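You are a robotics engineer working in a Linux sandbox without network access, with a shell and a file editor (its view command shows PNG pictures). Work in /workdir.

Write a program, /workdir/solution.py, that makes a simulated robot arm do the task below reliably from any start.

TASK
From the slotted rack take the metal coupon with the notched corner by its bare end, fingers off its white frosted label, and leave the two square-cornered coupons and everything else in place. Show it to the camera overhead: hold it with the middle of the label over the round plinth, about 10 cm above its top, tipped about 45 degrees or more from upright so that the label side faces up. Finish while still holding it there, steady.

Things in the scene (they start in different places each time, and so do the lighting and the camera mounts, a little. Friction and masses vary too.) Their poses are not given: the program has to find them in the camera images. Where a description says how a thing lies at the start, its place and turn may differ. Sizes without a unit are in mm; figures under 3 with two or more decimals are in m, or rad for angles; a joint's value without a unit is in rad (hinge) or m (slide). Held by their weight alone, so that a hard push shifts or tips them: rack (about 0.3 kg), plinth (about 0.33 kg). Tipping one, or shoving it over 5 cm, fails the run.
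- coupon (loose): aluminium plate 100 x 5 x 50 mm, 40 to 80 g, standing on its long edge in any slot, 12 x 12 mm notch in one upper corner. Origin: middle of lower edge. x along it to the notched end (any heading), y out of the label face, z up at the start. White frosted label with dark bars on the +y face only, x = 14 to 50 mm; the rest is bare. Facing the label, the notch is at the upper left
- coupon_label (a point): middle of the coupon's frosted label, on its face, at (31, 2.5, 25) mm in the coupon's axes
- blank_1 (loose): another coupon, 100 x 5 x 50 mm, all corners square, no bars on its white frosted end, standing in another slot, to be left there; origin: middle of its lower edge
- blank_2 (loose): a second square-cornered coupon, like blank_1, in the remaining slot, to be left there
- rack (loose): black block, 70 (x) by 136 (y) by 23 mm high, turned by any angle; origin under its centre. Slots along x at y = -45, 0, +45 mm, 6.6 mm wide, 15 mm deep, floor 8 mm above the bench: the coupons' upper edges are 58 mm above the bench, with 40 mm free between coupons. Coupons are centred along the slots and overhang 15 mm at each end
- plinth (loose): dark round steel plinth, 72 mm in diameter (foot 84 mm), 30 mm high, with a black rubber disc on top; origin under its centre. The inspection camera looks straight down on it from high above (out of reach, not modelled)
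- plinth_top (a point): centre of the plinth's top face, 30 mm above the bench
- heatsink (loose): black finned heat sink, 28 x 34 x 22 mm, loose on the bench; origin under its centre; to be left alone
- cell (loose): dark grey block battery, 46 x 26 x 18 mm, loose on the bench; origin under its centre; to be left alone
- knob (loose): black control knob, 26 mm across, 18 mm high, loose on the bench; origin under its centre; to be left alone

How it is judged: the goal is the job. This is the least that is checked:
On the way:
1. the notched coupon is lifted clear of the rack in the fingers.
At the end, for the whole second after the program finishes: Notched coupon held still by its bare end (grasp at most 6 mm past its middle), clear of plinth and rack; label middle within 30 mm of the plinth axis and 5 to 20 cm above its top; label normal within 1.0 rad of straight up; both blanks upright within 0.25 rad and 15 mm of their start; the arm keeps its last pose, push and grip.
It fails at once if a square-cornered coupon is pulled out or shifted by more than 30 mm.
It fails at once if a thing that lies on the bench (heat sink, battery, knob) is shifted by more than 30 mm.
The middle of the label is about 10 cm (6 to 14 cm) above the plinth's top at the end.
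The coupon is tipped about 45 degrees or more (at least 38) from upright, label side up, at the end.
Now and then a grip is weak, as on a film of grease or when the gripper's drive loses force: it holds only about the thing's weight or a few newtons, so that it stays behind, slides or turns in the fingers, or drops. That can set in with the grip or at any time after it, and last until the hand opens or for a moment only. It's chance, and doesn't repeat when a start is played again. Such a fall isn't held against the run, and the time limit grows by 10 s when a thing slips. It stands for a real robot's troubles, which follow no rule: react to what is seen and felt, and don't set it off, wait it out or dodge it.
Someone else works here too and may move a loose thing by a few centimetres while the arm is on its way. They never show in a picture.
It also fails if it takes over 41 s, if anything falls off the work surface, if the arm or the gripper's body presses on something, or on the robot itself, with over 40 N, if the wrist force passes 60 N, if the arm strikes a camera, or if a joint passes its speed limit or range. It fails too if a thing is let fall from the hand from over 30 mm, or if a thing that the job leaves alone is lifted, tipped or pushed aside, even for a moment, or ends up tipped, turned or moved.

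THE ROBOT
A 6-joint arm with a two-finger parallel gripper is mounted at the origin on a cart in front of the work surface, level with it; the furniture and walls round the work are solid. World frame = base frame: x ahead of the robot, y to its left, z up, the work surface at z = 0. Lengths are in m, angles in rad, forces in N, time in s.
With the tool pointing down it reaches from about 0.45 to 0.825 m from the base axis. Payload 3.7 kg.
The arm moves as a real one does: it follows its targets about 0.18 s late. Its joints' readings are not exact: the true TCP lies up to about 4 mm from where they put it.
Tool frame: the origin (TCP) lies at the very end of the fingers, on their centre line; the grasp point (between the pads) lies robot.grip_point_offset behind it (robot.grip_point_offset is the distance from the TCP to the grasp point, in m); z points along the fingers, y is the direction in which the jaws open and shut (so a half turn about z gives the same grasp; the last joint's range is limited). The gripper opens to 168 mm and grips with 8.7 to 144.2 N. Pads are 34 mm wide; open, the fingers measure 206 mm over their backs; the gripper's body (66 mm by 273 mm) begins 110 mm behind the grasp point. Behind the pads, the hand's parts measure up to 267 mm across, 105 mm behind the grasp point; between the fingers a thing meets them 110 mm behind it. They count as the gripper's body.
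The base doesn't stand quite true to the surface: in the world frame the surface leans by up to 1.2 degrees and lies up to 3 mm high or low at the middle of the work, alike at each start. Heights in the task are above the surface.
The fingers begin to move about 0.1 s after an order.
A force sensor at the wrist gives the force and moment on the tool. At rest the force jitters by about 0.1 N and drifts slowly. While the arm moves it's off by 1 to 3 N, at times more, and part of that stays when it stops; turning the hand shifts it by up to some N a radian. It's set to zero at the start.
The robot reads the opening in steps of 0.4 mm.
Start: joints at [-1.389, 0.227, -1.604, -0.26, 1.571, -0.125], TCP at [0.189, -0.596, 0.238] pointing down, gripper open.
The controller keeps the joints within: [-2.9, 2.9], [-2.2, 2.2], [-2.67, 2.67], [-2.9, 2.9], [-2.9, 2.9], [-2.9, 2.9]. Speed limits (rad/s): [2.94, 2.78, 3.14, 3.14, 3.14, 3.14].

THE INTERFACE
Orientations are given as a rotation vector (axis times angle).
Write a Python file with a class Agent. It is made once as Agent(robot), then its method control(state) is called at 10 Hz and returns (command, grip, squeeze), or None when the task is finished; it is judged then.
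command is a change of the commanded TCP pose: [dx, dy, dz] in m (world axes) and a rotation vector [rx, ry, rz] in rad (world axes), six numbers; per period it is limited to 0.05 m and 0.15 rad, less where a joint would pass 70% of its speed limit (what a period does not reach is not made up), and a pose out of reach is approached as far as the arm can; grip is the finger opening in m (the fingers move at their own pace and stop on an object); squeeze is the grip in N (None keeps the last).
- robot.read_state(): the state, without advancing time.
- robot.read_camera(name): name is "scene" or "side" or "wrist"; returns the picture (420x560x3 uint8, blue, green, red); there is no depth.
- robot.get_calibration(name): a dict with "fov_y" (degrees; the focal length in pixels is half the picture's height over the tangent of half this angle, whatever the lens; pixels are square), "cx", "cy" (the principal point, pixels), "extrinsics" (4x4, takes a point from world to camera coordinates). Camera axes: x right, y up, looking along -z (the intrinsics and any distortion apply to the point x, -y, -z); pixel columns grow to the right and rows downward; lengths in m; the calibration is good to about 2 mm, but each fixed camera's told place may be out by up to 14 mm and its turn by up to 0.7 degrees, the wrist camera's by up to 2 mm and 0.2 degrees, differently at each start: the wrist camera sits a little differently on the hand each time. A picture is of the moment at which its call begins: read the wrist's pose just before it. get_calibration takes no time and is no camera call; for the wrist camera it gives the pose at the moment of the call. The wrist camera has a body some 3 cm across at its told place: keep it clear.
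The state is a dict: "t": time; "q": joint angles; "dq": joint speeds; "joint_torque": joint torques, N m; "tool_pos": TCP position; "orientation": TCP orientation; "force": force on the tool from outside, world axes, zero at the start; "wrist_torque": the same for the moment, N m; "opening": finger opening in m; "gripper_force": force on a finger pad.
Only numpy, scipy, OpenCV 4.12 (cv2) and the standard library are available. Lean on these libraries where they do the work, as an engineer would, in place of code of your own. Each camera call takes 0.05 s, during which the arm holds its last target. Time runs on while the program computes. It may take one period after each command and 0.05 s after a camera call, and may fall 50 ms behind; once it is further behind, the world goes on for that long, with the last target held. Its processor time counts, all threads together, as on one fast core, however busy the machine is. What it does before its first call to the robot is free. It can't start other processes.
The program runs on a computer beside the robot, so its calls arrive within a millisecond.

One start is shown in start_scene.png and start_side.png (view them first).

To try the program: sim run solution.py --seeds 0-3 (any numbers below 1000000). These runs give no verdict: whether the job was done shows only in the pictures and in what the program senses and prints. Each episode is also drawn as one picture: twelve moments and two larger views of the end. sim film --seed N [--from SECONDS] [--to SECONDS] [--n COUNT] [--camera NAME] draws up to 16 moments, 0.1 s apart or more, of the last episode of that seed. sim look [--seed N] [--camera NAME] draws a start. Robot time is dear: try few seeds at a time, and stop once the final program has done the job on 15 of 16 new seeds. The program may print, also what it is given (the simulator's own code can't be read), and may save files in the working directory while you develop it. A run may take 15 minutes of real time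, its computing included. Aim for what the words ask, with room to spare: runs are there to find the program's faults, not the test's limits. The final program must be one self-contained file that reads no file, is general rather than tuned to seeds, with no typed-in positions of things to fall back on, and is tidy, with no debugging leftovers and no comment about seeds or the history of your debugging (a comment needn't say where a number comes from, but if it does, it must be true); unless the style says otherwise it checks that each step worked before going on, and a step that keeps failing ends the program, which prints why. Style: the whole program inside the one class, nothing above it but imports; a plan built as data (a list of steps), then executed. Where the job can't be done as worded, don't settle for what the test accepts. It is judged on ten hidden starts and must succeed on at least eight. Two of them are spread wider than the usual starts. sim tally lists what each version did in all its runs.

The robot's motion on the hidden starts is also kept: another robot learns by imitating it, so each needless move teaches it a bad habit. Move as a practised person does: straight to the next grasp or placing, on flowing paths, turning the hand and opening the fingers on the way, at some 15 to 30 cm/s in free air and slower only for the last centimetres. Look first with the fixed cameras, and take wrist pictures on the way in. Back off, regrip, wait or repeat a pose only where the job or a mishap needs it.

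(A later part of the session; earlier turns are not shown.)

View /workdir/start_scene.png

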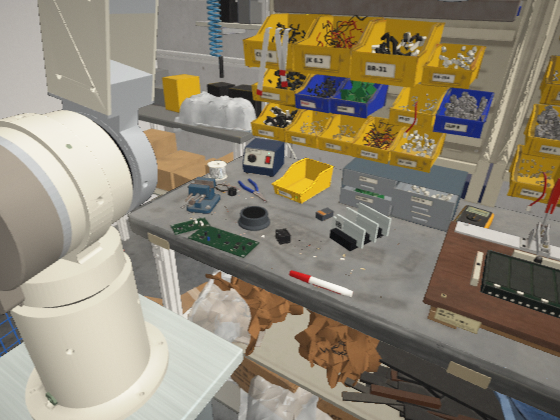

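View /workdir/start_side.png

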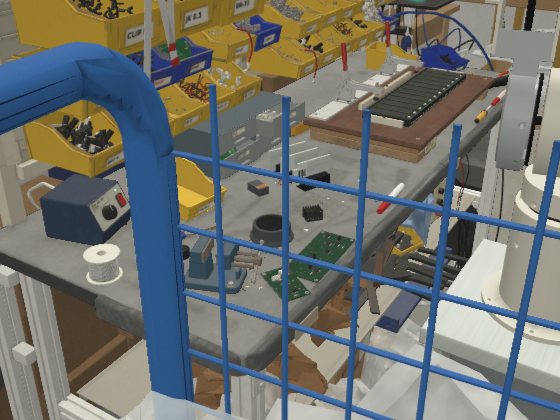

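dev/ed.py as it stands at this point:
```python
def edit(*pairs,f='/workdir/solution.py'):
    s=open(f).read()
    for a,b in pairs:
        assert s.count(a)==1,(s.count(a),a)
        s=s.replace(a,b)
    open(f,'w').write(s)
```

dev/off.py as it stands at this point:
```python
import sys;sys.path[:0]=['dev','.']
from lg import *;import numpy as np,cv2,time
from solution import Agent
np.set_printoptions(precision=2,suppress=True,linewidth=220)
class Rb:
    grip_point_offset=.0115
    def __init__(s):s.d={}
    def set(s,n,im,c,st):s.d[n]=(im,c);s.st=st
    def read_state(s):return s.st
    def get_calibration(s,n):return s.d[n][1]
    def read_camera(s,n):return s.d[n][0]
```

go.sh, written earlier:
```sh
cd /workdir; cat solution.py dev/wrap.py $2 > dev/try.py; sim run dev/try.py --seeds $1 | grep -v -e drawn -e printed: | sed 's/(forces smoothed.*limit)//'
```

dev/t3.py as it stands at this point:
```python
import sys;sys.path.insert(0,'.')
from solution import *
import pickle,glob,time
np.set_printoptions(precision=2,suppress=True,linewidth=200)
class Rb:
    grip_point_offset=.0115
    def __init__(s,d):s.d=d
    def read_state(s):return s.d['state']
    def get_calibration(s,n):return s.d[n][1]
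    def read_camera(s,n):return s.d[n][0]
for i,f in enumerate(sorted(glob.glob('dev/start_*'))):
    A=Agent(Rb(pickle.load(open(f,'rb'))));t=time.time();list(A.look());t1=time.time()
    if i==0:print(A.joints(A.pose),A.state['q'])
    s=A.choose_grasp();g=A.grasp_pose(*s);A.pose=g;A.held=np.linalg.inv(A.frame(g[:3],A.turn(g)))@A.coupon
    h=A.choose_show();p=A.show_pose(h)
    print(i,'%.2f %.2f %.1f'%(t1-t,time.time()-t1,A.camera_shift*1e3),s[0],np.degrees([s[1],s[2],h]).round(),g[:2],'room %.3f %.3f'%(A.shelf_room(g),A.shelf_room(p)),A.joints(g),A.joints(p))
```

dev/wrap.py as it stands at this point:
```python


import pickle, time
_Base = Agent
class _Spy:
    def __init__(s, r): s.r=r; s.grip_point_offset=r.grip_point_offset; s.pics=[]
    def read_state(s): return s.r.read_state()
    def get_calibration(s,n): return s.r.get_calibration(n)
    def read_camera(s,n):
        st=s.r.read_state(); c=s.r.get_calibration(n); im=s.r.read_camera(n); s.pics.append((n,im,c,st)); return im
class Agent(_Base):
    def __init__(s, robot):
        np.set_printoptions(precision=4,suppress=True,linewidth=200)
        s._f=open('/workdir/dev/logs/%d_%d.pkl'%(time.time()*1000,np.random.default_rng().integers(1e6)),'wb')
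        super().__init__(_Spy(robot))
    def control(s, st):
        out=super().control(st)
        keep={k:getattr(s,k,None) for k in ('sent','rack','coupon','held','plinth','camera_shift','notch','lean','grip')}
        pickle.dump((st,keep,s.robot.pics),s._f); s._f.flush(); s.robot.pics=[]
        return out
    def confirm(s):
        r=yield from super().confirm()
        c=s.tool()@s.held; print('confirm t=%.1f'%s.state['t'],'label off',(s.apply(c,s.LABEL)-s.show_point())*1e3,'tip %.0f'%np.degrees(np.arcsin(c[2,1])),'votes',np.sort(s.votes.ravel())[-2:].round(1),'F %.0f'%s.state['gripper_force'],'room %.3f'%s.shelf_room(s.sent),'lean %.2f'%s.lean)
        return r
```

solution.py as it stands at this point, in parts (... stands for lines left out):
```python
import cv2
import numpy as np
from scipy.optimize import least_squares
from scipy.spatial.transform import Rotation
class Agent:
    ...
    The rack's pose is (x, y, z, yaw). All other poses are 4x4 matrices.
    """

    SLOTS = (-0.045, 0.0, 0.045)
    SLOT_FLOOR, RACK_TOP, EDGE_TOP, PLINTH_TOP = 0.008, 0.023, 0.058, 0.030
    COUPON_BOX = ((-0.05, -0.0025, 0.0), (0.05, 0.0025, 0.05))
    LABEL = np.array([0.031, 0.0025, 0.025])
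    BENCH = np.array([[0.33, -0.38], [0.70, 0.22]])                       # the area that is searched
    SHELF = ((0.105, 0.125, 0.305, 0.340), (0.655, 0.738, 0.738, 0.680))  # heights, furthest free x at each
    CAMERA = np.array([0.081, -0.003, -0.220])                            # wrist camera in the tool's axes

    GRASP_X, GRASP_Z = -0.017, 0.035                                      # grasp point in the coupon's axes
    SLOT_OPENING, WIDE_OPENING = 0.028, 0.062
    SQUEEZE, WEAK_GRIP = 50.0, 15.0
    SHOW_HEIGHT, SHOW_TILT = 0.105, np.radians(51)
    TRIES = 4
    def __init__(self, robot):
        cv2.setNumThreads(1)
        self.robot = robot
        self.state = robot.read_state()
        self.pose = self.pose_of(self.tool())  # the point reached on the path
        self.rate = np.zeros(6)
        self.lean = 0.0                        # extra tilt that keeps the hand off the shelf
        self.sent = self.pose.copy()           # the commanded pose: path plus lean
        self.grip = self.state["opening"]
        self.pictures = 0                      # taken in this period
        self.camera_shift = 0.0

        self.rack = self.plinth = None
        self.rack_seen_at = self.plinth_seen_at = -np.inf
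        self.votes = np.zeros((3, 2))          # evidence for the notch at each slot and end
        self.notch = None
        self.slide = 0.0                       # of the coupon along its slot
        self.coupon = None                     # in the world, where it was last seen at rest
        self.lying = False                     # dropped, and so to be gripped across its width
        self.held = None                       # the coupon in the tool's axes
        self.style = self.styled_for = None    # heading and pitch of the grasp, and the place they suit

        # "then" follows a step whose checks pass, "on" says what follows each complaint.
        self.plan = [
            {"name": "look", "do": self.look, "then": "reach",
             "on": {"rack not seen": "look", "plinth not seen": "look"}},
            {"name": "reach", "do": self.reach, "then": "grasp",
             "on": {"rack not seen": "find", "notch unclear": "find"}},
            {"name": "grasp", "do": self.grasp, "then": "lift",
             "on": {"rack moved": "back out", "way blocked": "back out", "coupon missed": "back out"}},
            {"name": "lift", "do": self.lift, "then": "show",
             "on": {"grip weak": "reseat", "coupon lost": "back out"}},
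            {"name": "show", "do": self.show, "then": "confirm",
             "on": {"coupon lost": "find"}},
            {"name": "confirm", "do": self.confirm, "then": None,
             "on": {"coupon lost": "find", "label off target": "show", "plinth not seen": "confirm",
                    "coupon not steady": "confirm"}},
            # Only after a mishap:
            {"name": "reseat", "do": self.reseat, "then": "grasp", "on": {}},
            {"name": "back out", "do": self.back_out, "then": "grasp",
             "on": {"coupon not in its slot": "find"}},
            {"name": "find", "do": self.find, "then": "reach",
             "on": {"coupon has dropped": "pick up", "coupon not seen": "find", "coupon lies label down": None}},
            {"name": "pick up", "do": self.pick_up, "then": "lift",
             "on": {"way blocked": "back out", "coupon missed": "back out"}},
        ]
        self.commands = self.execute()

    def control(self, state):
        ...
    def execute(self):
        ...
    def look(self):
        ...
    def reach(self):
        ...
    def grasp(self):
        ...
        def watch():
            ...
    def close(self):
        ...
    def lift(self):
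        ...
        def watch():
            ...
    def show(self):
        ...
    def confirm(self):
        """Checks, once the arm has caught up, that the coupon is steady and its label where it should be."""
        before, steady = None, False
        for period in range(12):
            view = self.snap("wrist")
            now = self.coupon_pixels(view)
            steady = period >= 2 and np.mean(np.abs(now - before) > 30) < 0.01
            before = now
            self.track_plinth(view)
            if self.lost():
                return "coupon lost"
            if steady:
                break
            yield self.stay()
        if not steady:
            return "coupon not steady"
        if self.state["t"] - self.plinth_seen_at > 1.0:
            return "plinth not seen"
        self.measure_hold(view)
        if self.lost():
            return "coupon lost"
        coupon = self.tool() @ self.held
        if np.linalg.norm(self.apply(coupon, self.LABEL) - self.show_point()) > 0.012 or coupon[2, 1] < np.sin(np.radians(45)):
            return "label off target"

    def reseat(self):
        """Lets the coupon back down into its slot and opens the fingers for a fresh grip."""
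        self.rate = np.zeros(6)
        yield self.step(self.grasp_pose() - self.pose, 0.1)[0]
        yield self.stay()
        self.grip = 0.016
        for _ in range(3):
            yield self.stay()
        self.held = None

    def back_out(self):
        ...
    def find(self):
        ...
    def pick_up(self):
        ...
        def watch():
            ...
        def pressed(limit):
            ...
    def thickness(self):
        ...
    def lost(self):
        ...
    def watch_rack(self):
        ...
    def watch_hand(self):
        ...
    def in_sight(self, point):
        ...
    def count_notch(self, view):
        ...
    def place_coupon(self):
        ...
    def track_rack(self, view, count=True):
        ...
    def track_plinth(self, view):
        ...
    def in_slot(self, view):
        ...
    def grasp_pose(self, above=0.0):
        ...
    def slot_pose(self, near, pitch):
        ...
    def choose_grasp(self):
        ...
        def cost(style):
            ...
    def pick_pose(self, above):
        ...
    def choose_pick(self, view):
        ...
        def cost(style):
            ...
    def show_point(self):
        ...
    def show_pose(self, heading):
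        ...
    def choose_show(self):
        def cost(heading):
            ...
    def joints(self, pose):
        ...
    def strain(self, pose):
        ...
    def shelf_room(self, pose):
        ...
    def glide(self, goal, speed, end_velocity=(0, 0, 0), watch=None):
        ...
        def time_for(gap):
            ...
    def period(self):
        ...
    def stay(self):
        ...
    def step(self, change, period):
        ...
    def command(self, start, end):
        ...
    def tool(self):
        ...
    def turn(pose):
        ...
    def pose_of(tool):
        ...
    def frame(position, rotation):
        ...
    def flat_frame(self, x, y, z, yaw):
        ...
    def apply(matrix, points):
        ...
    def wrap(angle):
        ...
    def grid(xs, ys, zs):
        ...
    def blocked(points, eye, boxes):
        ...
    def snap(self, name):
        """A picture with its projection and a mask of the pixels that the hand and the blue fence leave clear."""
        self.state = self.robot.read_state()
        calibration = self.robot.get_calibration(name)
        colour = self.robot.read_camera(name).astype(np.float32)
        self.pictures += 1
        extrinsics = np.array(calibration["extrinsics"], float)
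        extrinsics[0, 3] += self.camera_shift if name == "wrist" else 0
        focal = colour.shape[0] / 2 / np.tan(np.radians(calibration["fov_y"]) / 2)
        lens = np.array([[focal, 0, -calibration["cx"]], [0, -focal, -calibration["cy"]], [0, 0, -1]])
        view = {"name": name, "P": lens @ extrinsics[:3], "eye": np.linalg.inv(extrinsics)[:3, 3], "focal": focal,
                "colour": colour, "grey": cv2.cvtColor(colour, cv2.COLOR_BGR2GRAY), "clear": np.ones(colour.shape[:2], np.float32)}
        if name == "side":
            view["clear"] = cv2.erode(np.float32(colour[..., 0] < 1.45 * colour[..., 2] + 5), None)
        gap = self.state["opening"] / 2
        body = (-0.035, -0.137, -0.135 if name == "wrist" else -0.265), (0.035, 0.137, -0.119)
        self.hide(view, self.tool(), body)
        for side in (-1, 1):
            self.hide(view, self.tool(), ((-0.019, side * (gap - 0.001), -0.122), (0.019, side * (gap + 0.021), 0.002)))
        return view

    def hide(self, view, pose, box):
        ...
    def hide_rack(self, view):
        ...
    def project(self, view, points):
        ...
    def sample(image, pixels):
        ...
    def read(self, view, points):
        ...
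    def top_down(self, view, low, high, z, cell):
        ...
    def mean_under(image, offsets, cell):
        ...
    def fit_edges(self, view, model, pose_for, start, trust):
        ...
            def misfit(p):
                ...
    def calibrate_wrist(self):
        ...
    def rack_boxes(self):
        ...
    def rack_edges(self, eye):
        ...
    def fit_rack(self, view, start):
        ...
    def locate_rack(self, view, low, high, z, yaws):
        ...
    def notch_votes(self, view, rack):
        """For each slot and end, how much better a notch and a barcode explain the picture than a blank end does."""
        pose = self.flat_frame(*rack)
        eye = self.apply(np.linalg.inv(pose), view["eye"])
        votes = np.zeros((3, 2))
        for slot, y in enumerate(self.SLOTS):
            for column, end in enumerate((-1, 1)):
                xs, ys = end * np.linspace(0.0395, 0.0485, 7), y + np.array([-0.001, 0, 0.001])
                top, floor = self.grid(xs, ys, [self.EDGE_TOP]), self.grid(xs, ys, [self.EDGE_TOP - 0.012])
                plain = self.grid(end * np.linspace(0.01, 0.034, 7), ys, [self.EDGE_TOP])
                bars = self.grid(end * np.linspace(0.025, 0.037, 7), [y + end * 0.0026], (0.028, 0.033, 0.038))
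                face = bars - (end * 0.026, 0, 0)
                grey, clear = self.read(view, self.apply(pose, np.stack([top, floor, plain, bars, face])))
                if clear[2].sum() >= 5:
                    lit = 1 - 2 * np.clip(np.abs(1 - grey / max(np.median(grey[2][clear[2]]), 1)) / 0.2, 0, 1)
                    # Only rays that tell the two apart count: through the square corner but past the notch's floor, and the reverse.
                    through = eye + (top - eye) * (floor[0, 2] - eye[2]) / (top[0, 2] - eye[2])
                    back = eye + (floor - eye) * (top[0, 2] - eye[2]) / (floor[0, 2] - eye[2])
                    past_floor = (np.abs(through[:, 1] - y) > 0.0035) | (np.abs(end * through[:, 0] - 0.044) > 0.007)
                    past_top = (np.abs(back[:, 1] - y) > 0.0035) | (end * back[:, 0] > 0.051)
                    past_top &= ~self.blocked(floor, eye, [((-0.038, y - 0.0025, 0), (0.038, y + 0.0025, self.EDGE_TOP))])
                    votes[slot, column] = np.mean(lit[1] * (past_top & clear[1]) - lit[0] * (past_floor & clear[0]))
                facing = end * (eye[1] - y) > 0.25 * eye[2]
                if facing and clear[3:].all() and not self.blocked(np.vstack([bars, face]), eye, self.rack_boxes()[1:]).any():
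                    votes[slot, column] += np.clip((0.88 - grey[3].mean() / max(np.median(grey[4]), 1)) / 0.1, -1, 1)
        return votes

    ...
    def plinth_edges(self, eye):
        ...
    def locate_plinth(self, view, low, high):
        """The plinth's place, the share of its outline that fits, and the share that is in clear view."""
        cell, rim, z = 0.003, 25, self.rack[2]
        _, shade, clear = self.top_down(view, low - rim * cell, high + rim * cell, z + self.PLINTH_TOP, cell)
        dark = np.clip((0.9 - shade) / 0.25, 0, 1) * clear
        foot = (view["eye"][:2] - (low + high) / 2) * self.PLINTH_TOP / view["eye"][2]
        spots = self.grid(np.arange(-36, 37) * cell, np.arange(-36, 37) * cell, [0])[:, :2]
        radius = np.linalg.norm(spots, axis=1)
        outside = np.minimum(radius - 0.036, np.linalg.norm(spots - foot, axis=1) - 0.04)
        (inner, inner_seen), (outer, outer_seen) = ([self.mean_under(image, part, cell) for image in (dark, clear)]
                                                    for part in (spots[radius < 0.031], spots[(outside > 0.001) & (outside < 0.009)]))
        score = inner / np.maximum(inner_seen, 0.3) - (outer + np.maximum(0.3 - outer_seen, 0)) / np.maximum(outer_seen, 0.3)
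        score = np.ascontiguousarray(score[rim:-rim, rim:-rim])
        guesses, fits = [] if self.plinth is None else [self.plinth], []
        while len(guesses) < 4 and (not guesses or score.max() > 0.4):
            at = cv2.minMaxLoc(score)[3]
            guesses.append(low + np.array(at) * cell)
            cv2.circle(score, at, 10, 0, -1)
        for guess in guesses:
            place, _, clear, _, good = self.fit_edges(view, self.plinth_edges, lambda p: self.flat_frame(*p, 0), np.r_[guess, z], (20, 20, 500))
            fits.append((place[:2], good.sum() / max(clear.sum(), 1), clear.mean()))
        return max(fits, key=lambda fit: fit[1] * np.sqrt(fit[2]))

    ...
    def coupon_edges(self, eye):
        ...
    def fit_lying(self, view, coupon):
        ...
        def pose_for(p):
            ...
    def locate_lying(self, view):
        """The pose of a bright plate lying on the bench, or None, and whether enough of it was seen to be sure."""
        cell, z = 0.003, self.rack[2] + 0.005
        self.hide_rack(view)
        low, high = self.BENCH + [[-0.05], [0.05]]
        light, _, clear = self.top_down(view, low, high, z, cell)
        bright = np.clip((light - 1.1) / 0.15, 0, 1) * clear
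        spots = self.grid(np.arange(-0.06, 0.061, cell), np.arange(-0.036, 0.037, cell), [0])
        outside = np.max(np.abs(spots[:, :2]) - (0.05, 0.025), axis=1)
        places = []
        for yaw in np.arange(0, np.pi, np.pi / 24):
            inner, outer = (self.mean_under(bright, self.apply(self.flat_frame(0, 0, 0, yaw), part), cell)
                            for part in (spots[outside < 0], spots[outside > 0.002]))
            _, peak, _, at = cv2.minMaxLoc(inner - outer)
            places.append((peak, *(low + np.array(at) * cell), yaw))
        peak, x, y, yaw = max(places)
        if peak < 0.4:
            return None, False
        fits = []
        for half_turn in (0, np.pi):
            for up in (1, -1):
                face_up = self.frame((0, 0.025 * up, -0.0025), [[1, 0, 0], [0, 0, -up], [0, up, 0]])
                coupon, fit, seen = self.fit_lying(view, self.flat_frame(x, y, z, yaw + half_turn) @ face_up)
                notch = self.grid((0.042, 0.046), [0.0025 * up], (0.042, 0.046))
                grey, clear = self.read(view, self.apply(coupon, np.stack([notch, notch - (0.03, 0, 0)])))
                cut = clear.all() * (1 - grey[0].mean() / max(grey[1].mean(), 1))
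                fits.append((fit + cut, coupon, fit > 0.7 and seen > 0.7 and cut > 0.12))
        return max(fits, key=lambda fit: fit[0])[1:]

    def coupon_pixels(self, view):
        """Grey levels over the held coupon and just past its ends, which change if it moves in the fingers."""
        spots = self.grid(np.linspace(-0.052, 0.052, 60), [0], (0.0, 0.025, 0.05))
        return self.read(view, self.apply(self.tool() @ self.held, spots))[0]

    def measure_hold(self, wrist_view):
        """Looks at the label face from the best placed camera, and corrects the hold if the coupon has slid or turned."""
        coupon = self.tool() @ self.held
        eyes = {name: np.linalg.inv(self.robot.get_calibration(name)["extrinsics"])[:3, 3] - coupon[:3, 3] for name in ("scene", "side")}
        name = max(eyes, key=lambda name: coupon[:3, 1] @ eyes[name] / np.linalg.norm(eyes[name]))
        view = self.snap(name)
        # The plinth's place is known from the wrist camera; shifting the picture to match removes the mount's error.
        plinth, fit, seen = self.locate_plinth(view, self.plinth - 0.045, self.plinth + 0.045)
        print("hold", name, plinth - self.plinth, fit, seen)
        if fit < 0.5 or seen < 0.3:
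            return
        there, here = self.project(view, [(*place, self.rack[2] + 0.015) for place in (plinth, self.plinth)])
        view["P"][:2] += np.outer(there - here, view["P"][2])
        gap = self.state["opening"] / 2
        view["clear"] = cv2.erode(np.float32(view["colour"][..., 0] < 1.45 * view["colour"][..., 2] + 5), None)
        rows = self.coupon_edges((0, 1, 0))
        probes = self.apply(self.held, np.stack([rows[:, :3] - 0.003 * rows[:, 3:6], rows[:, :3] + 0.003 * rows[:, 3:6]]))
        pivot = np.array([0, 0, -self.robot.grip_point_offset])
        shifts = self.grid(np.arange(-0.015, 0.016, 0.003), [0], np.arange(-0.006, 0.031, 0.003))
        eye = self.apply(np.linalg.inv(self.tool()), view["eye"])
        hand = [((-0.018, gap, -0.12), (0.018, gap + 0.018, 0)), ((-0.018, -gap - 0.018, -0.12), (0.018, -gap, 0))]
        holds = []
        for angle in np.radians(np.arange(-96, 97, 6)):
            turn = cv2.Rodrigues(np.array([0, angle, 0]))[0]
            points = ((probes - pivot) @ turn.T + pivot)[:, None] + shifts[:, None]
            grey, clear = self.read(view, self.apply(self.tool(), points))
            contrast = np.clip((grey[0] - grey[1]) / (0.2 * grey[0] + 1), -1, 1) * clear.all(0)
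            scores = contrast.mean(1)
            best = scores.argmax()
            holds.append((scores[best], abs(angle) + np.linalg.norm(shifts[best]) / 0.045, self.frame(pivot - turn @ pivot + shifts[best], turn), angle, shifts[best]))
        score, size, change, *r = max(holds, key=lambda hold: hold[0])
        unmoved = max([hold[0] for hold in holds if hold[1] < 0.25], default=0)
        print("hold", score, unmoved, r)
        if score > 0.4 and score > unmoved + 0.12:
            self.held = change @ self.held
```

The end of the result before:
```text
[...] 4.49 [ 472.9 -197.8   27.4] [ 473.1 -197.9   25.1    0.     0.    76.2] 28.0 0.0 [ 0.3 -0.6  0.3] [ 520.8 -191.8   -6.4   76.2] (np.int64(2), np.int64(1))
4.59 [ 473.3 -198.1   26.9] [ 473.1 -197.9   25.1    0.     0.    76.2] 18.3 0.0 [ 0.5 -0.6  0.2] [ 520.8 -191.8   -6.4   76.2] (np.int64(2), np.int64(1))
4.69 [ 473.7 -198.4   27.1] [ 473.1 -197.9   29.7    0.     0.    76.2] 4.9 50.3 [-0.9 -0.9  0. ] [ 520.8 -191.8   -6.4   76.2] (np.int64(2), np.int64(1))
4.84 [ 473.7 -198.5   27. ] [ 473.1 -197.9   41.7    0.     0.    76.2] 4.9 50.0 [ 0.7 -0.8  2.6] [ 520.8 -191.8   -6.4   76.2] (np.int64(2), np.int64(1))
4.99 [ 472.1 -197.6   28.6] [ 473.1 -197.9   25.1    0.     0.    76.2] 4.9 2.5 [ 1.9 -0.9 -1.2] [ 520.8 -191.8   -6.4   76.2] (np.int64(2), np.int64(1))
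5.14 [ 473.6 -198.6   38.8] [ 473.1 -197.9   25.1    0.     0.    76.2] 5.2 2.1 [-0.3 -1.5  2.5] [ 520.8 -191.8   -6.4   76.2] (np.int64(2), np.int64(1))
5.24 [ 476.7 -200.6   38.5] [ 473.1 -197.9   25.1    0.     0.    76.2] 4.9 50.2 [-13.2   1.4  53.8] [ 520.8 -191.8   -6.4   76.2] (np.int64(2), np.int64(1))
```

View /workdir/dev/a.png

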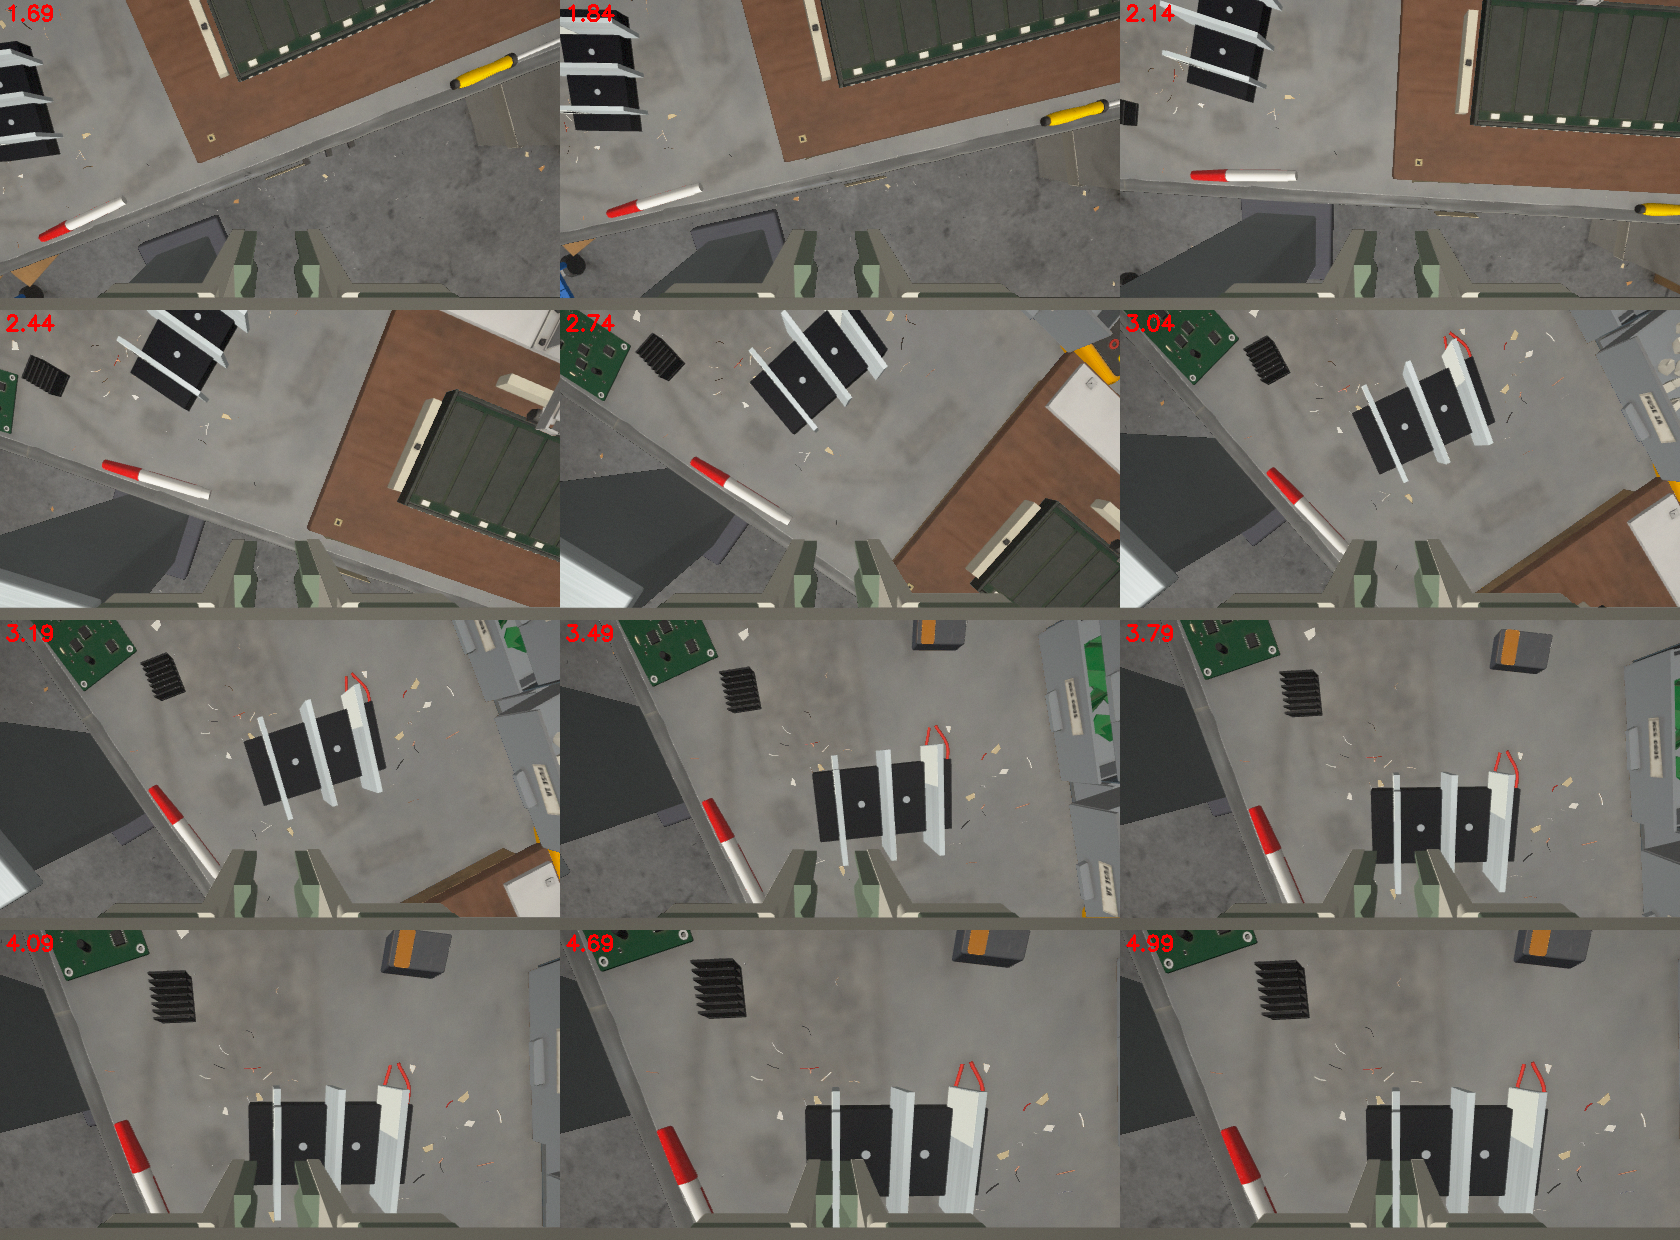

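```bash
cd /workdir; python3 - <<'E'
import sys;sys.path.insert(0,'dev')
from ed import edit
edit(('''        """Lets the coupon back down into its slot and opens the fingers for a fresh grip."""
        self.rate = np.zeros(6)
        yield self.step(self.grasp_pose() - self.pose, 0.1)[0]
        yield self.stay()
        self.grip = 0.016
        for _ in range(3):
            yield self.stay()
        self.held = None
''','''        """Breaks off the lift while the coupon is still in its slot, and lets go for a fresh grip.

        The hand goes no lower until the fingers are open, as the grip may come back at any time.
        """
        self.held = None
        self.grip = 0.018
        self.rate = np.zeros(6)
        yield self.step(np.r_[0, 0, min(0, self.state["tool_pos"][2] + 0.01 - self.pose[2]), 0, 0, 0], 0.1)[0]
        for _ in range(10):
            if self.state["opening"] > 0.008:
                return None
            yield self.stay()
        return "fingers stay shut"
'''),
('"then": "grasp", "on": {}},','"then": "grasp",\n             "on": {"fingers stay shut": None}},'))
E
cat > dev/t10.py <<'E'
from off import *
out=[]
for i in map(int,sys.argv[1:]):
    L=load(i);st,k,ps=L[-1];k=dict(k);k['held']=L[-2][1]['held']
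    P=[p for st,_,ps in L for p in ps]
    r=Rb();[r.set(*p) for p in P if p[0]=='scene'];[r.set(*p) for p in P if p[0]=='side'];r.set(*P[-1])
    for n in('scene','side'): r.d.setdefault(n,pickle.load(open(sorted(glob.glob('dev/start_*'))[0],'rb'))[n])
    A=Agent(r);A.rack,A.plinth,A.held,A.notch=k['rack'],k['plinth'],k['held'],k['notch']
    v=A.snap(P[-1][0]);pl,f,s=A.locate_plinth(v,A.plinth-.045,A.plinth+.045)
    a,b=A.project(v,[(*q,A.rack[2]+.015) for q in (pl,A.plinth)])
    c=A.project(v,A.state['tool_pos']-[0,0,.04]).round()-75
    im=cv2.resize(P[-1][1][int(c[1]):int(c[1])+150,int(c[0]):int(c[0])+150],None,fx=4,fy=4,interpolation=cv2.INTER_CUBIC)
    for q in A.project(v,A.apply(A.tool()@A.held,A.coupon_edges((0,1,0))[:,:3]))+a-b: cv2.circle(im,np.int32((q-c+.5)*4),2,(0,0,255),-1)
    for q in A.project(v,A.plinth_edges(v['eye']-np.r_[pl,0])[:,:3]+np.r_[pl,A.rack[2]]): cv2.circle(im,np.int32((q-c+.5)*4),2,(0,255,0),-1)
    out.append(im)
cv2.imwrite('dev/a.png',np.hstack(out))
E
python3 dev/t10.py -4 -3 -2
```

View /workdir/dev/a.png

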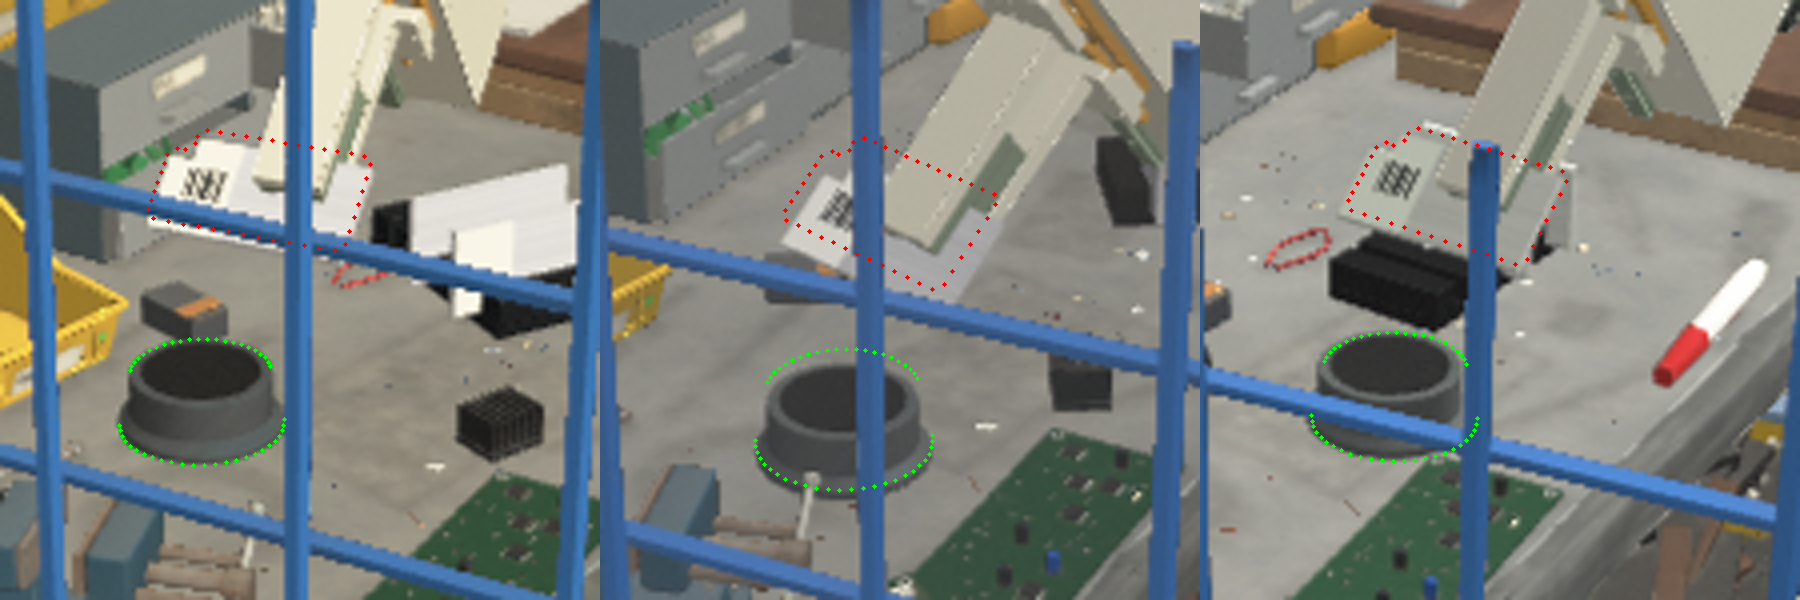

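```bash
cd /workdir; python3 - <<'E'
import sys;sys.path.insert(0,'dev')
from ed import edit
s=open('solution.py').read()
a=s.index('    def measure_hold(')
s=s[:a]+'''    def measure_hold(self):
        """Looks at the label face with the better placed fixed camera; corrects the hold if the coupon has slid or turned."""
        coupon = self.tool() @ self.held
        eyes = {name: np.linalg.inv(self.robot.get_calibration(name)["extrinsics"])[:3, 3] - coupon[:3, 3] for name in ("scene", "side")}
        view = self.snap(max(eyes, key=lambda name: coupon[:3, 1] @ eyes[name] / np.linalg.norm(eyes[name])))
        # The wrist camera has the plinth's true place; shifting the picture to match takes out this camera's error.
        plinth, fit, seen = self.locate_plinth(view, self.plinth - 0.045, self.plinth + 0.045)
        if fit < 0.5 or seen < 0.25:
            return
        there, here = self.project(view, [(*place, self.rack[2] + 0.015) for place in (plinth, self.plinth)])
        view["P"][:2] += np.outer(there - here, view["P"][2])
        self.mask(view)

        # Pairs of points, the first of which should be the brighter: across the outline, and beside and on the barcode.
        rows = self.coupon_edges((0, 1, 0))
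        ring = np.array([(np.cos(a), 0, np.sin(a)) for a in np.linspace(0, 2 * np.pi, 20, endpoint=False)])
        probes = self.apply(self.held, np.stack([np.vstack([rows[:, :3] - 0.003 * rows[:, 3:6], self.LABEL + 0.014 * ring]),
                                                 np.vstack([rows[:, :3] + 0.003 * rows[:, 3:6], self.LABEL + 0.005 * ring])]))
        view["grey"] = cv2.blur(view["grey"], (3, 3))
        pivot = np.array([0, 0, -self.robot.grip_point_offset])
        shifts = self.grid(np.arange(-8, 9) * 0.003, [0], np.arange(-4, 12) * 0.003)
        turns = Rotation.from_euler("y", np.arange(-96, 97, 6)[:, None], degrees=True)
        scores = []
        for turn in turns.as_matrix():
            grey, clear = self.read(view, self.apply(self.tool(), ((probes - pivot) @ turn.T + pivot)[:, None] + shifts[:, None]))
            scores.append(np.mean(np.clip((grey[0] - grey[1]) / (0.2 * grey.max(0) + 1), -1, 1) * clear.all(0), 1))
        scores = np.array(scores)
        unmoved = scores[turns.magnitude() < 0.11][:, np.linalg.norm(shifts, axis=1) < 0.008].max()
        best_turn, best_shift = np.unravel_index(scores.argmax(), scores.shape)
        self.dbg = (scores.max(), unmoved)
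        if scores.max() > max(0.3, unmoved + 0.1):
            turn = turns[int(best_turn)].as_matrix()
            self.held = self.frame(pivot - turn @ pivot + shifts[best_shift], turn) @ self.held
'''
open('solution.py','w').write(s)
edit(('self.measure_hold(view)','self.measure_hold()'),
('np.r_[guess, z], (20, 20, 500))','np.r_[guess, z], trust)'),
('        for guess in guesses:\n','        trust = (20, 20, 500 if view["name"] == "wrist" else 1e4)\n        for guess in guesses:\n'),
('''        """A picture with its projection and a mask of the pixels that the hand and the blue fence leave clear."""
''','''        """A picture with its projection matrix, the eye's place and a mask of the usable pixels."""
'''),
('''cv2.COLOR_BGR2GRAY), "clear": np.ones(colour.shape[:2], np.float32)}
        if name == "side":
            view["clear"] = cv2.erode(np.float32(colour[..., 0] < 1.45 * colour[..., 2] + 5), None)
        gap = self.state["opening"] / 2
        body = (-0.035, -0.137, -0.135 if name == "wrist" else -0.265), (0.035, 0.137, -0.119)
''','''cv2.COLOR_BGR2GRAY)}
        self.mask(view)
        return view

    def mask(self, view):
        """Marks as clear all but the hand, and the blue fence in front of the side camera."""
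        view["clear"] = np.ones_like(view["grey"])
        if view["name"] == "side":
            view["clear"] = cv2.erode(np.float32(view["colour"][..., 0] < 1.45 * view["colour"][..., 2] + 5), None)
        gap = self.state["opening"] / 2
        body = (-0.035, -0.137, -0.135 if view["name"] == "wrist" else -0.265), (0.035, 0.137, -0.119)
'''),
('''(gap + 0.021), 0.002)))
        return view
''','''(gap + 0.021), 0.002)))
'''))
E
cat > dev/t11.py <<'E'
from off import *
from scipy.spatial.transform import Rotation as R
d0=pickle.load(open(sorted(glob.glob('dev/start_*'))[0],'rb'))
for i in [3,4,5,6,7,8,9,10,18,19,20]:
    L=load(i);k=dict(L[-1][1]);held=L[-2][1]['held'];P=[p for st,_,ps in L for p in ps]
    F={n:[p for p in P if p[0]==n] for n in('scene','side')}
    class R2(Rb):
        def read_camera(s,n): return F[n][-1][1]
        def get_calibration(s,n): return F[n][-1][2] if F[n] else d0[n][1]
    r=R2();r.st=max((F[n][-1][3] for n in F if F[n]),key=lambda s:s['t'])
    A=Agent(r);A.rack,A.plinth,A.notch=k['rack'],k['plinth'],k['notch'];s=''
    sg=np.sign(held[0,0])
    for ang,dz in((0,0),(0,.02),(25,.005),(50,.01),(80,.015)):
        T=R.from_euler('y',-sg*ang,degrees=True).as_matrix();pv=np.array([0,0,-.0115])
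        A.held=np.linalg.inv(A.frame(pv-T@pv+[0,0,dz],T))@held;A.dbg=(0,0);t=time.time();A.measure_hold();t=time.time()-t
        s+=' | %.0fmm %.2f %.2f'%(1e3*np.linalg.norm(A.apply(A.held,A.LABEL)-A.apply(held,A.LABEL)),*A.dbg)
    print(i,'%.2fs'%t,'tip %.0f'%np.degrees(np.arcsin((A.tool()@held)[2,1])),s)
out=[]
for i in range(13,18):
    L=load(i);k=L[-1][1];P=[p for st,_,ps in L for p in ps]
    r=Rb();r.set(*P[-1]);A=Agent(r);A.rack,A.plinth,A.notch,A.camera_shift=k['rack'],k['plinth'],k['notch'],k['camera_shift']
    for p in (P[-1],P[-3]):
        r.set(*p);v=A.snap(p[0]);t=time.time()
        if p[0]=='wrist': print(i,'in slot',A.in_slot(v),A.slide)
        c,w=A.locate_lying(v);print('  ',p[0],w,None if c is None else (A.apply(c,(0,0,.025))*1e3,c[:3,1],c[:3,0]),'rack z %.1f'%(A.rack[2]*1e3),'%.2fs'%(time.time()-t))
        if c is not None and p[0]=='wrist':
            A.coupon=c;print('   pick',A.choose_pick(v))
            pl=v['P']@c@np.array([[-.0002,0,.06],[0,0,.0025],[0,-.0002,.06],[0,0,1]]);out.append(cv2.warpPerspective(p[1],pl,(600,350),flags=17))
cv2.imwrite('dev/a.png',np.vstack(out))
E
python3 dev/t11.py
```

View /workdir/dev/a.png

```text
3 0.08s tip 50  | 0mm 0.36 0.36 | 5mm 0.37 0.12 | 4mm 0.38 0.18 | 4mm 0.36 0.20 | 3mm 0.37 0.16
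4 0.08s tip 51  | 0mm 0.48 0.48 | 8mm 0.51 0.08 | 6mm 0.50 0.17 | 6mm 0.49 0.10 | 9mm 0.49 0.15
5 0.07s tip 43  | 84mm 0.42 0.32 | 11mm 0.42 0.03 | 25mm 0.42 0.05 | 24mm 0.41 0.03 | 12mm 0.42 0.04
6 0.07s tip 49  | 0mm 0.37 0.37 | 9mm 0.36 0.07 | 7mm 0.37 0.10 | 7mm 0.36 0.08 | 8mm 0.35 0.10
7 0.07s tip 52  | 0mm 0.66 0.66 | 3mm 0.64 0.19 | 3mm 0.65 0.25 | 3mm 0.64 0.09 | 3mm 0.65 0.14
8 0.07s tip 51  | 0mm 0.44 0.44 | 6mm 0.45 0.05 | 6mm 0.44 0.14 | 6mm 0.44 0.07 | 6mm 0.42 0.11
9 0.08s tip 49  | 0mm 0.68 0.58 | 10mm 0.68 0.15 | 13mm 0.69 0.20 | 12mm 0.69 0.16 | 12mm 0.69 0.15
10 0.07s tip 51  | 0mm 0.42 0.42 | 5mm 0.42 0.06 | 9mm 0.42 0.15 | 4mm 0.42 0.10 | 7mm 0.42 0.13
18 0.07s tip 51  | 0mm 0.48 0.48 | 7mm 0.49 0.25 | 4mm 0.47 0.32 | 7mm 0.48 0.28 | 1mm 0.50 0.09
19 0.07s tip 51  | 0mm 0.41 0.41 | 5mm 0.42 0.05 | 4mm 0.40 0.00 | 6mm 0.40 0.01 | 6mm 0.42 0.02
20 0.07s tip 51  | 0mm 0.55 0.55 | 4mm 0.54 0.11 | 4mm 0.55 0.15 | 6mm 0.55 0.08 | 5mm 0.55 0.08
13 in slot False 0.0
   wrist True (array([567.92,  62.55,  -1.71]), array([ 0.01, -0.02,  1.  ]), array([ 0.98, -0.22, -0.02])) rack z -8.1 0.14s
   pick (0.0, np.float64(-0.052), 0.022)
   scene False (array([598.51,  79.22,  -2.45]), array([-0.03, -0.03,  1.  ]), array([ 0.97, -0.24,  0.02])) rack z -8.1 0.12s
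14 in slot False 0.0
   wrist True (array([496.09,  39.26,  -1.59]), array([ 0.02, -0.02,  1.  ]), array([0.56, 0.83, 0.01])) rack z -10.9 0.17s
   pick (0.0, np.float64(-0.052), 0.028)
   scene True (array([499.89,  52.82,  -6.97]), array([-0.01, -0.02,  1.  ]), array([0.56, 0.83, 0.02])) rack z -10.9 0.12s
15 in slot False 0.0
   wrist True (array([452.12, 106.72,  -2.72]), array([ 0.03, -0.03,  1.  ]), array([0.12, 0.99, 0.03])) rack z -10.0 0.14s
   pick (0.0, np.float64(-0.04000000000000001), 0.025)
   scene True (array([452.13,  89.73,  -4.84]), array([-0.01, -0.02,  1.  ]), array([0.12, 0.99, 0.02])) rack z -10.0 0.12s
16 in slot True 0.016000000000000042
   wrist False None rack z -6.8 0.10s
   scene False (array([ 746.43, -410.97,   -5.72]), array([-0.12,  0.05, -0.99]), array([ 0.99,  0.02, -0.12])) rack z -6.8 0.13s
17 in slot False 0.0
   wrist True (array([493.52, -62.24,  -3.51]), array([ 0.01, -0.  ,  1.  ]), array([-0.89, -0.46,  0.01])) rack z -7.5 0.16s
   pick (0.0, np.float64(-0.052), 0.022)
   scene True (array([483.39, -62.81,   8.24]), array([ 0.02, -0.01,  1.  ]), array([-0.89, -0.46,  0.01])) rack z -7.5 0.13s
```

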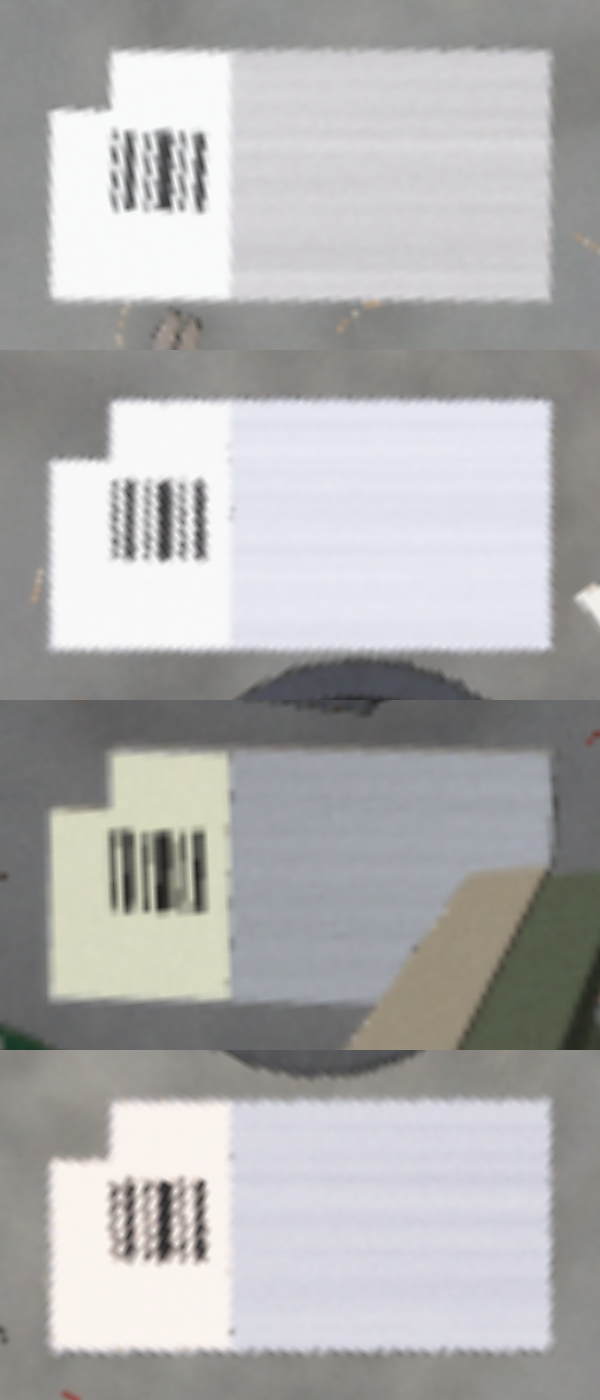

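```bash
cd /workdir; python3 - <<'E'
import sys;sys.path.insert(0,'dev')
from ed import edit
edit(('''    BENCH = np''','''    BARCODE = np.array([0.0285, 0.0025, 0.026])
    BENCH = np'''),
('self.LABEL + 0.014 * ring','self.BARCODE + 0.0135 * ring'),('self.LABEL + 0.005 * ring','self.BARCODE + 0.004 * ring'),
('end * np.linspace(0.025, 0.037, 7), [y + end * 0.0026], (0.028, 0.033, 0.038))','end * np.linspace(0.022, 0.035, 7), [y + end * 0.0026], (0.029, 0.034, 0.039))'),
('''        scores = []
        for turn in turns''','''        contrast = []
        for turn in turns'''),
('''            scores.append(np.mean(np.clip((grey[0] - grey[1]) / (0.2 * grey.max(0) + 1), -1, 1) * clear.all(0), 1))
        scores = np.array(scores)
''','''            contrast.append(np.clip((grey[0] - grey[1]) / (0.2 * grey.max(0) + 1), -1, 1) * clear.all(0))
        scores = np.mean(contrast, 2)
'''),
('''        self.dbg = (scores.max(), unmoved)
        if scores.max() > max(0.3, unmoved + 0.1):
''','''        barcode = contrast[best_turn][best_shift, len(rows):].mean()
        self.dbg = (scores.max(), unmoved, barcode)
        if scores.max() > max(0.3, unmoved + 0.15) and barcode > 0.3:
'''),
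('low, high = self.BENCH + [[-0.05], [0.05]]','low, high = self.BENCH + [[0, 0], [0, 0.1]]'))
E
sed -i 's/A.dbg=(0,0)/A.dbg=(0,0,0)/; s/%.0fmm %.2f %.2f/%.0fmm %.2f %.2f %.2f/' dev/t11.py; python3 dev/t11.py | head -11
cat > dev/t12.py <<'E'
from off import *
P=[p for st,_,ps in load(8) for p in ps if p[0]=='wrist'];r=Rb();r.set(*P[0]);A=Agent(r)
P2=[p for st,_,ps in load(13) for p in ps if p[0]=='wrist']
V=[]
for p in (P2[-1],P2[-4],P[-1]): r.set(*p);V.append(A.snap('wrist'))
out=[]
for z in (.05,.06,.07,.08):
    pl=np.array([[0,-.0004,.58],[-.0004,0,.31],[0,0,z],[0,0,1]])
    out.append(np.dstack([cv2.warpPerspective(v['grey'],v['P']@pl,(450,450),flags=17) for v in (V[0],V[2],V[2])]))
cv2.imwrite('dev/a.png',np.uint8(np.hstack(out)))
E
python3 dev/t12.py
sed -i "s/'lean %.2f'%s.lean)/'lean %.2f'%s.lean,np.round(getattr(s,'dbg',0),2))/" dev/wrap.py
cat > dev/drop.py <<'E'
    def watch_hand(s):
        s.nn=getattr(s,'nn',0)+1
        if not hasattr(s,'when'): s.when=np.random.default_rng().integers(7,15); print('drop at',s.when)
        if s.nn==s.when: s.grip=0.007
        if s.nn==s.when+2: s.grip=0.0
        return super().watch_hand()
E
sh dev/go.sh 23,24,25,27 dev/drop.py
```

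View /workdir/dev/a.png

```text
3 0.08s tip 50  | 0mm 0.36 0.36 0.00 | 20mm 0.37 0.16 0.00 | 26mm 0.38 0.21 0.00 | 50mm 0.36 0.12 0.00 | 73mm 0.37 0.16 0.00
4 0.08s tip 51  | 0mm 0.51 0.51 0.59 | 6mm 0.52 0.06 0.60 | 9mm 0.51 0.13 0.58 | 7mm 0.48 0.10 0.50 | 7mm 0.52 0.15 0.60
5 0.07s tip 43  | 0mm 0.43 0.37 0.73 | 80mm 0.42 0.03 0.82 | 11mm 0.42 0.05 0.70 | 15mm 0.41 0.03 0.70 | 12mm 0.43 0.04 0.70
6 0.07s tip 49  | 0mm 0.37 0.37 0.83 | 8mm 0.37 0.07 0.85 | 6mm 0.37 0.10 0.82 | 8mm 0.35 0.08 0.85 | 9mm 0.37 0.10 0.91
7 0.08s tip 52  | 0mm 0.65 0.65 0.75 | 3mm 0.64 0.20 0.75 | 3mm 0.63 0.26 0.70 | 2mm 0.63 0.09 0.75 | 3mm 0.65 0.14 0.85
8 0.07s tip 51  | 0mm 0.46 0.46 0.70 | 9mm 0.45 0.05 0.60 | 9mm 0.47 0.14 0.67 | 9mm 0.47 0.07 0.66 | 7mm 0.47 0.11 0.70
9 0.08s tip 49  | 0mm 0.68 0.54 0.75 | 12mm 0.68 0.13 0.75 | 13mm 0.69 0.20 0.75 | 12mm 0.68 0.16 0.75 | 12mm 0.69 0.15 0.75
10 0.08s tip 51  | 0mm 0.43 0.42 0.48 | 8mm 0.45 0.05 0.50 | 7mm 0.44 0.15 0.45 | 12mm 0.43 0.10 0.54 | 10mm 0.43 0.13 0.50
18 0.07s tip 51  | 0mm 0.50 0.50 0.65 | 7mm 0.52 0.23 0.65 | 6mm 0.50 0.32 0.65 | 6mm 0.51 0.27 0.65 | 1mm 0.51 0.09 0.73
19 0.07s tip 51  | 0mm 0.41 0.41 0.60 | 5mm 0.40 0.04 0.55 | 5mm 0.40 0.00 0.60 | 4mm 0.40 0.01 0.60 | 6mm 0.40 0.02 0.55
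20 0.08s tip 51  | 0mm 0.55 0.55 1.00 | 4mm 0.54 0.09 1.00 | 4mm 0.55 0.11 1.00 | 6mm 0.55 0.10 1.00 | 5mm 0.55 0.08 1.00
seed 23: ran (8.31 s, 0.16 s of it while the program computed)
  peaks : {'wrist_N': 3.51, 'joint_speed': 0.44}; upsets: ['plinth was moved 27 mm at 2.5 s']
    drop at 7
    5.5 s, show: coupon lost
    6.9 s, find: coupon lies label down
    Giving up in step 'find': coupon lies label down.
seed 24: ran (7.78 s, 0.18 s of it while the program computed)
  peaks : {'wrist_N': 2.43, 'joint_speed': 0.31}; upsets: ['plinth was moved 35 mm at 3.1 s']
    drop at 7
    5.5 s, show: coupon lost
    6.3 s, find: coupon lies label down
    Giving up in step 'find': coupon lies label down.
seed 25: ran (7.27 s, 0.07 s of it while the program computed)
  peaks : {'wrist_N': 2.48, 'joint_speed': 0.32}
    drop at 14
    confirm t=5.9 label off [-0.0748 -1.8732  1.6943] tip 51 votes [-11.6  12.5] F 50 room 0.163 lean 0.00 [0.52 0.52 0.44]
    The label is shown over the plinth.
seed 27: ran (9.02 s, 0.17 s of it while the program computed)
  peaks : {'wrist_N': 2.66, 'joint_speed': 0.42}; upsets: ['plinth was moved 32 mm at 2.3 s']
    drop at 11
    6.2 s, show: coupon lost
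    7.6 s, find: coupon lies label down
    Giving up in step 'find': coupon lies label down.
4 run
```

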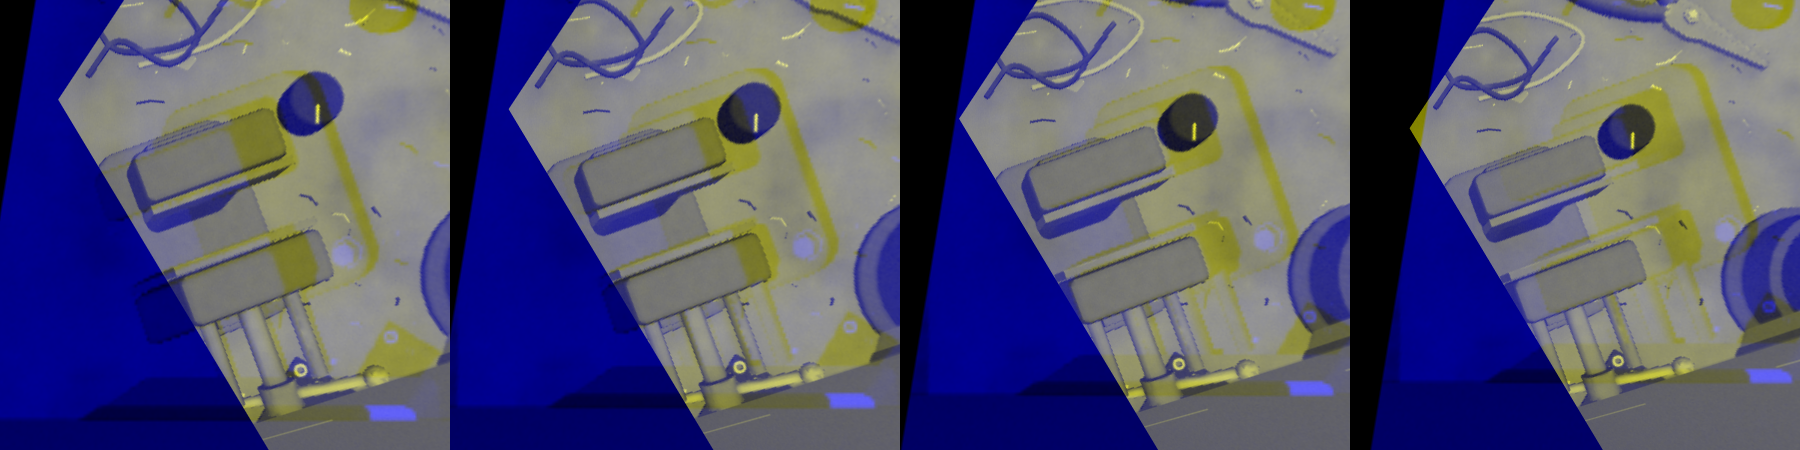

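```bash
cd /workdir; cat > dev/t13.py <<'E'
from off import *
ims=[]
for i in range(-int(sys.argv[1]),0):
    L=load(i);P=[p for st,k,ps in L for p in ps if p[0]=='wrist'];print(i,L[-1][0]['t'],L[-1][1]['coupon'][:3].round(2).tolist())
    ims.append(P[-1][1][:300])
while len(ims)%2: ims.append(ims[0]*0)
cv2.imwrite('dev/a.png',np.vstack([np.hstack(ims[i:i+2]) for i in range(0,len(ims),2)]))
E
python3 dev/t13.py 4
```

View /workdir/dev/a.png

```text
-4 5.875 [[0.68, 0.73, 0.0, 0.56], [-0.73, 0.68, 0.0, -0.25], [0.0, 0.0, 1.0, -0.0]]
-3 6.325 [[0.95, -0.02, -0.31, 0.49], [0.31, 0.01, 0.95, -0.22], [-0.01, -1.0, 0.02, -0.01]]
-2 6.8667 [[0.72, -0.01, -0.7, 0.61], [0.7, -0.0, 0.72, -0.02], [-0.01, -1.0, 0.0, -0.0]]
-1 7.575 [[0.94, -0.01, -0.33, 0.51], [0.33, 0.02, 0.94, -0.09], [-0.0, -1.0, 0.03, -0.0]]
```

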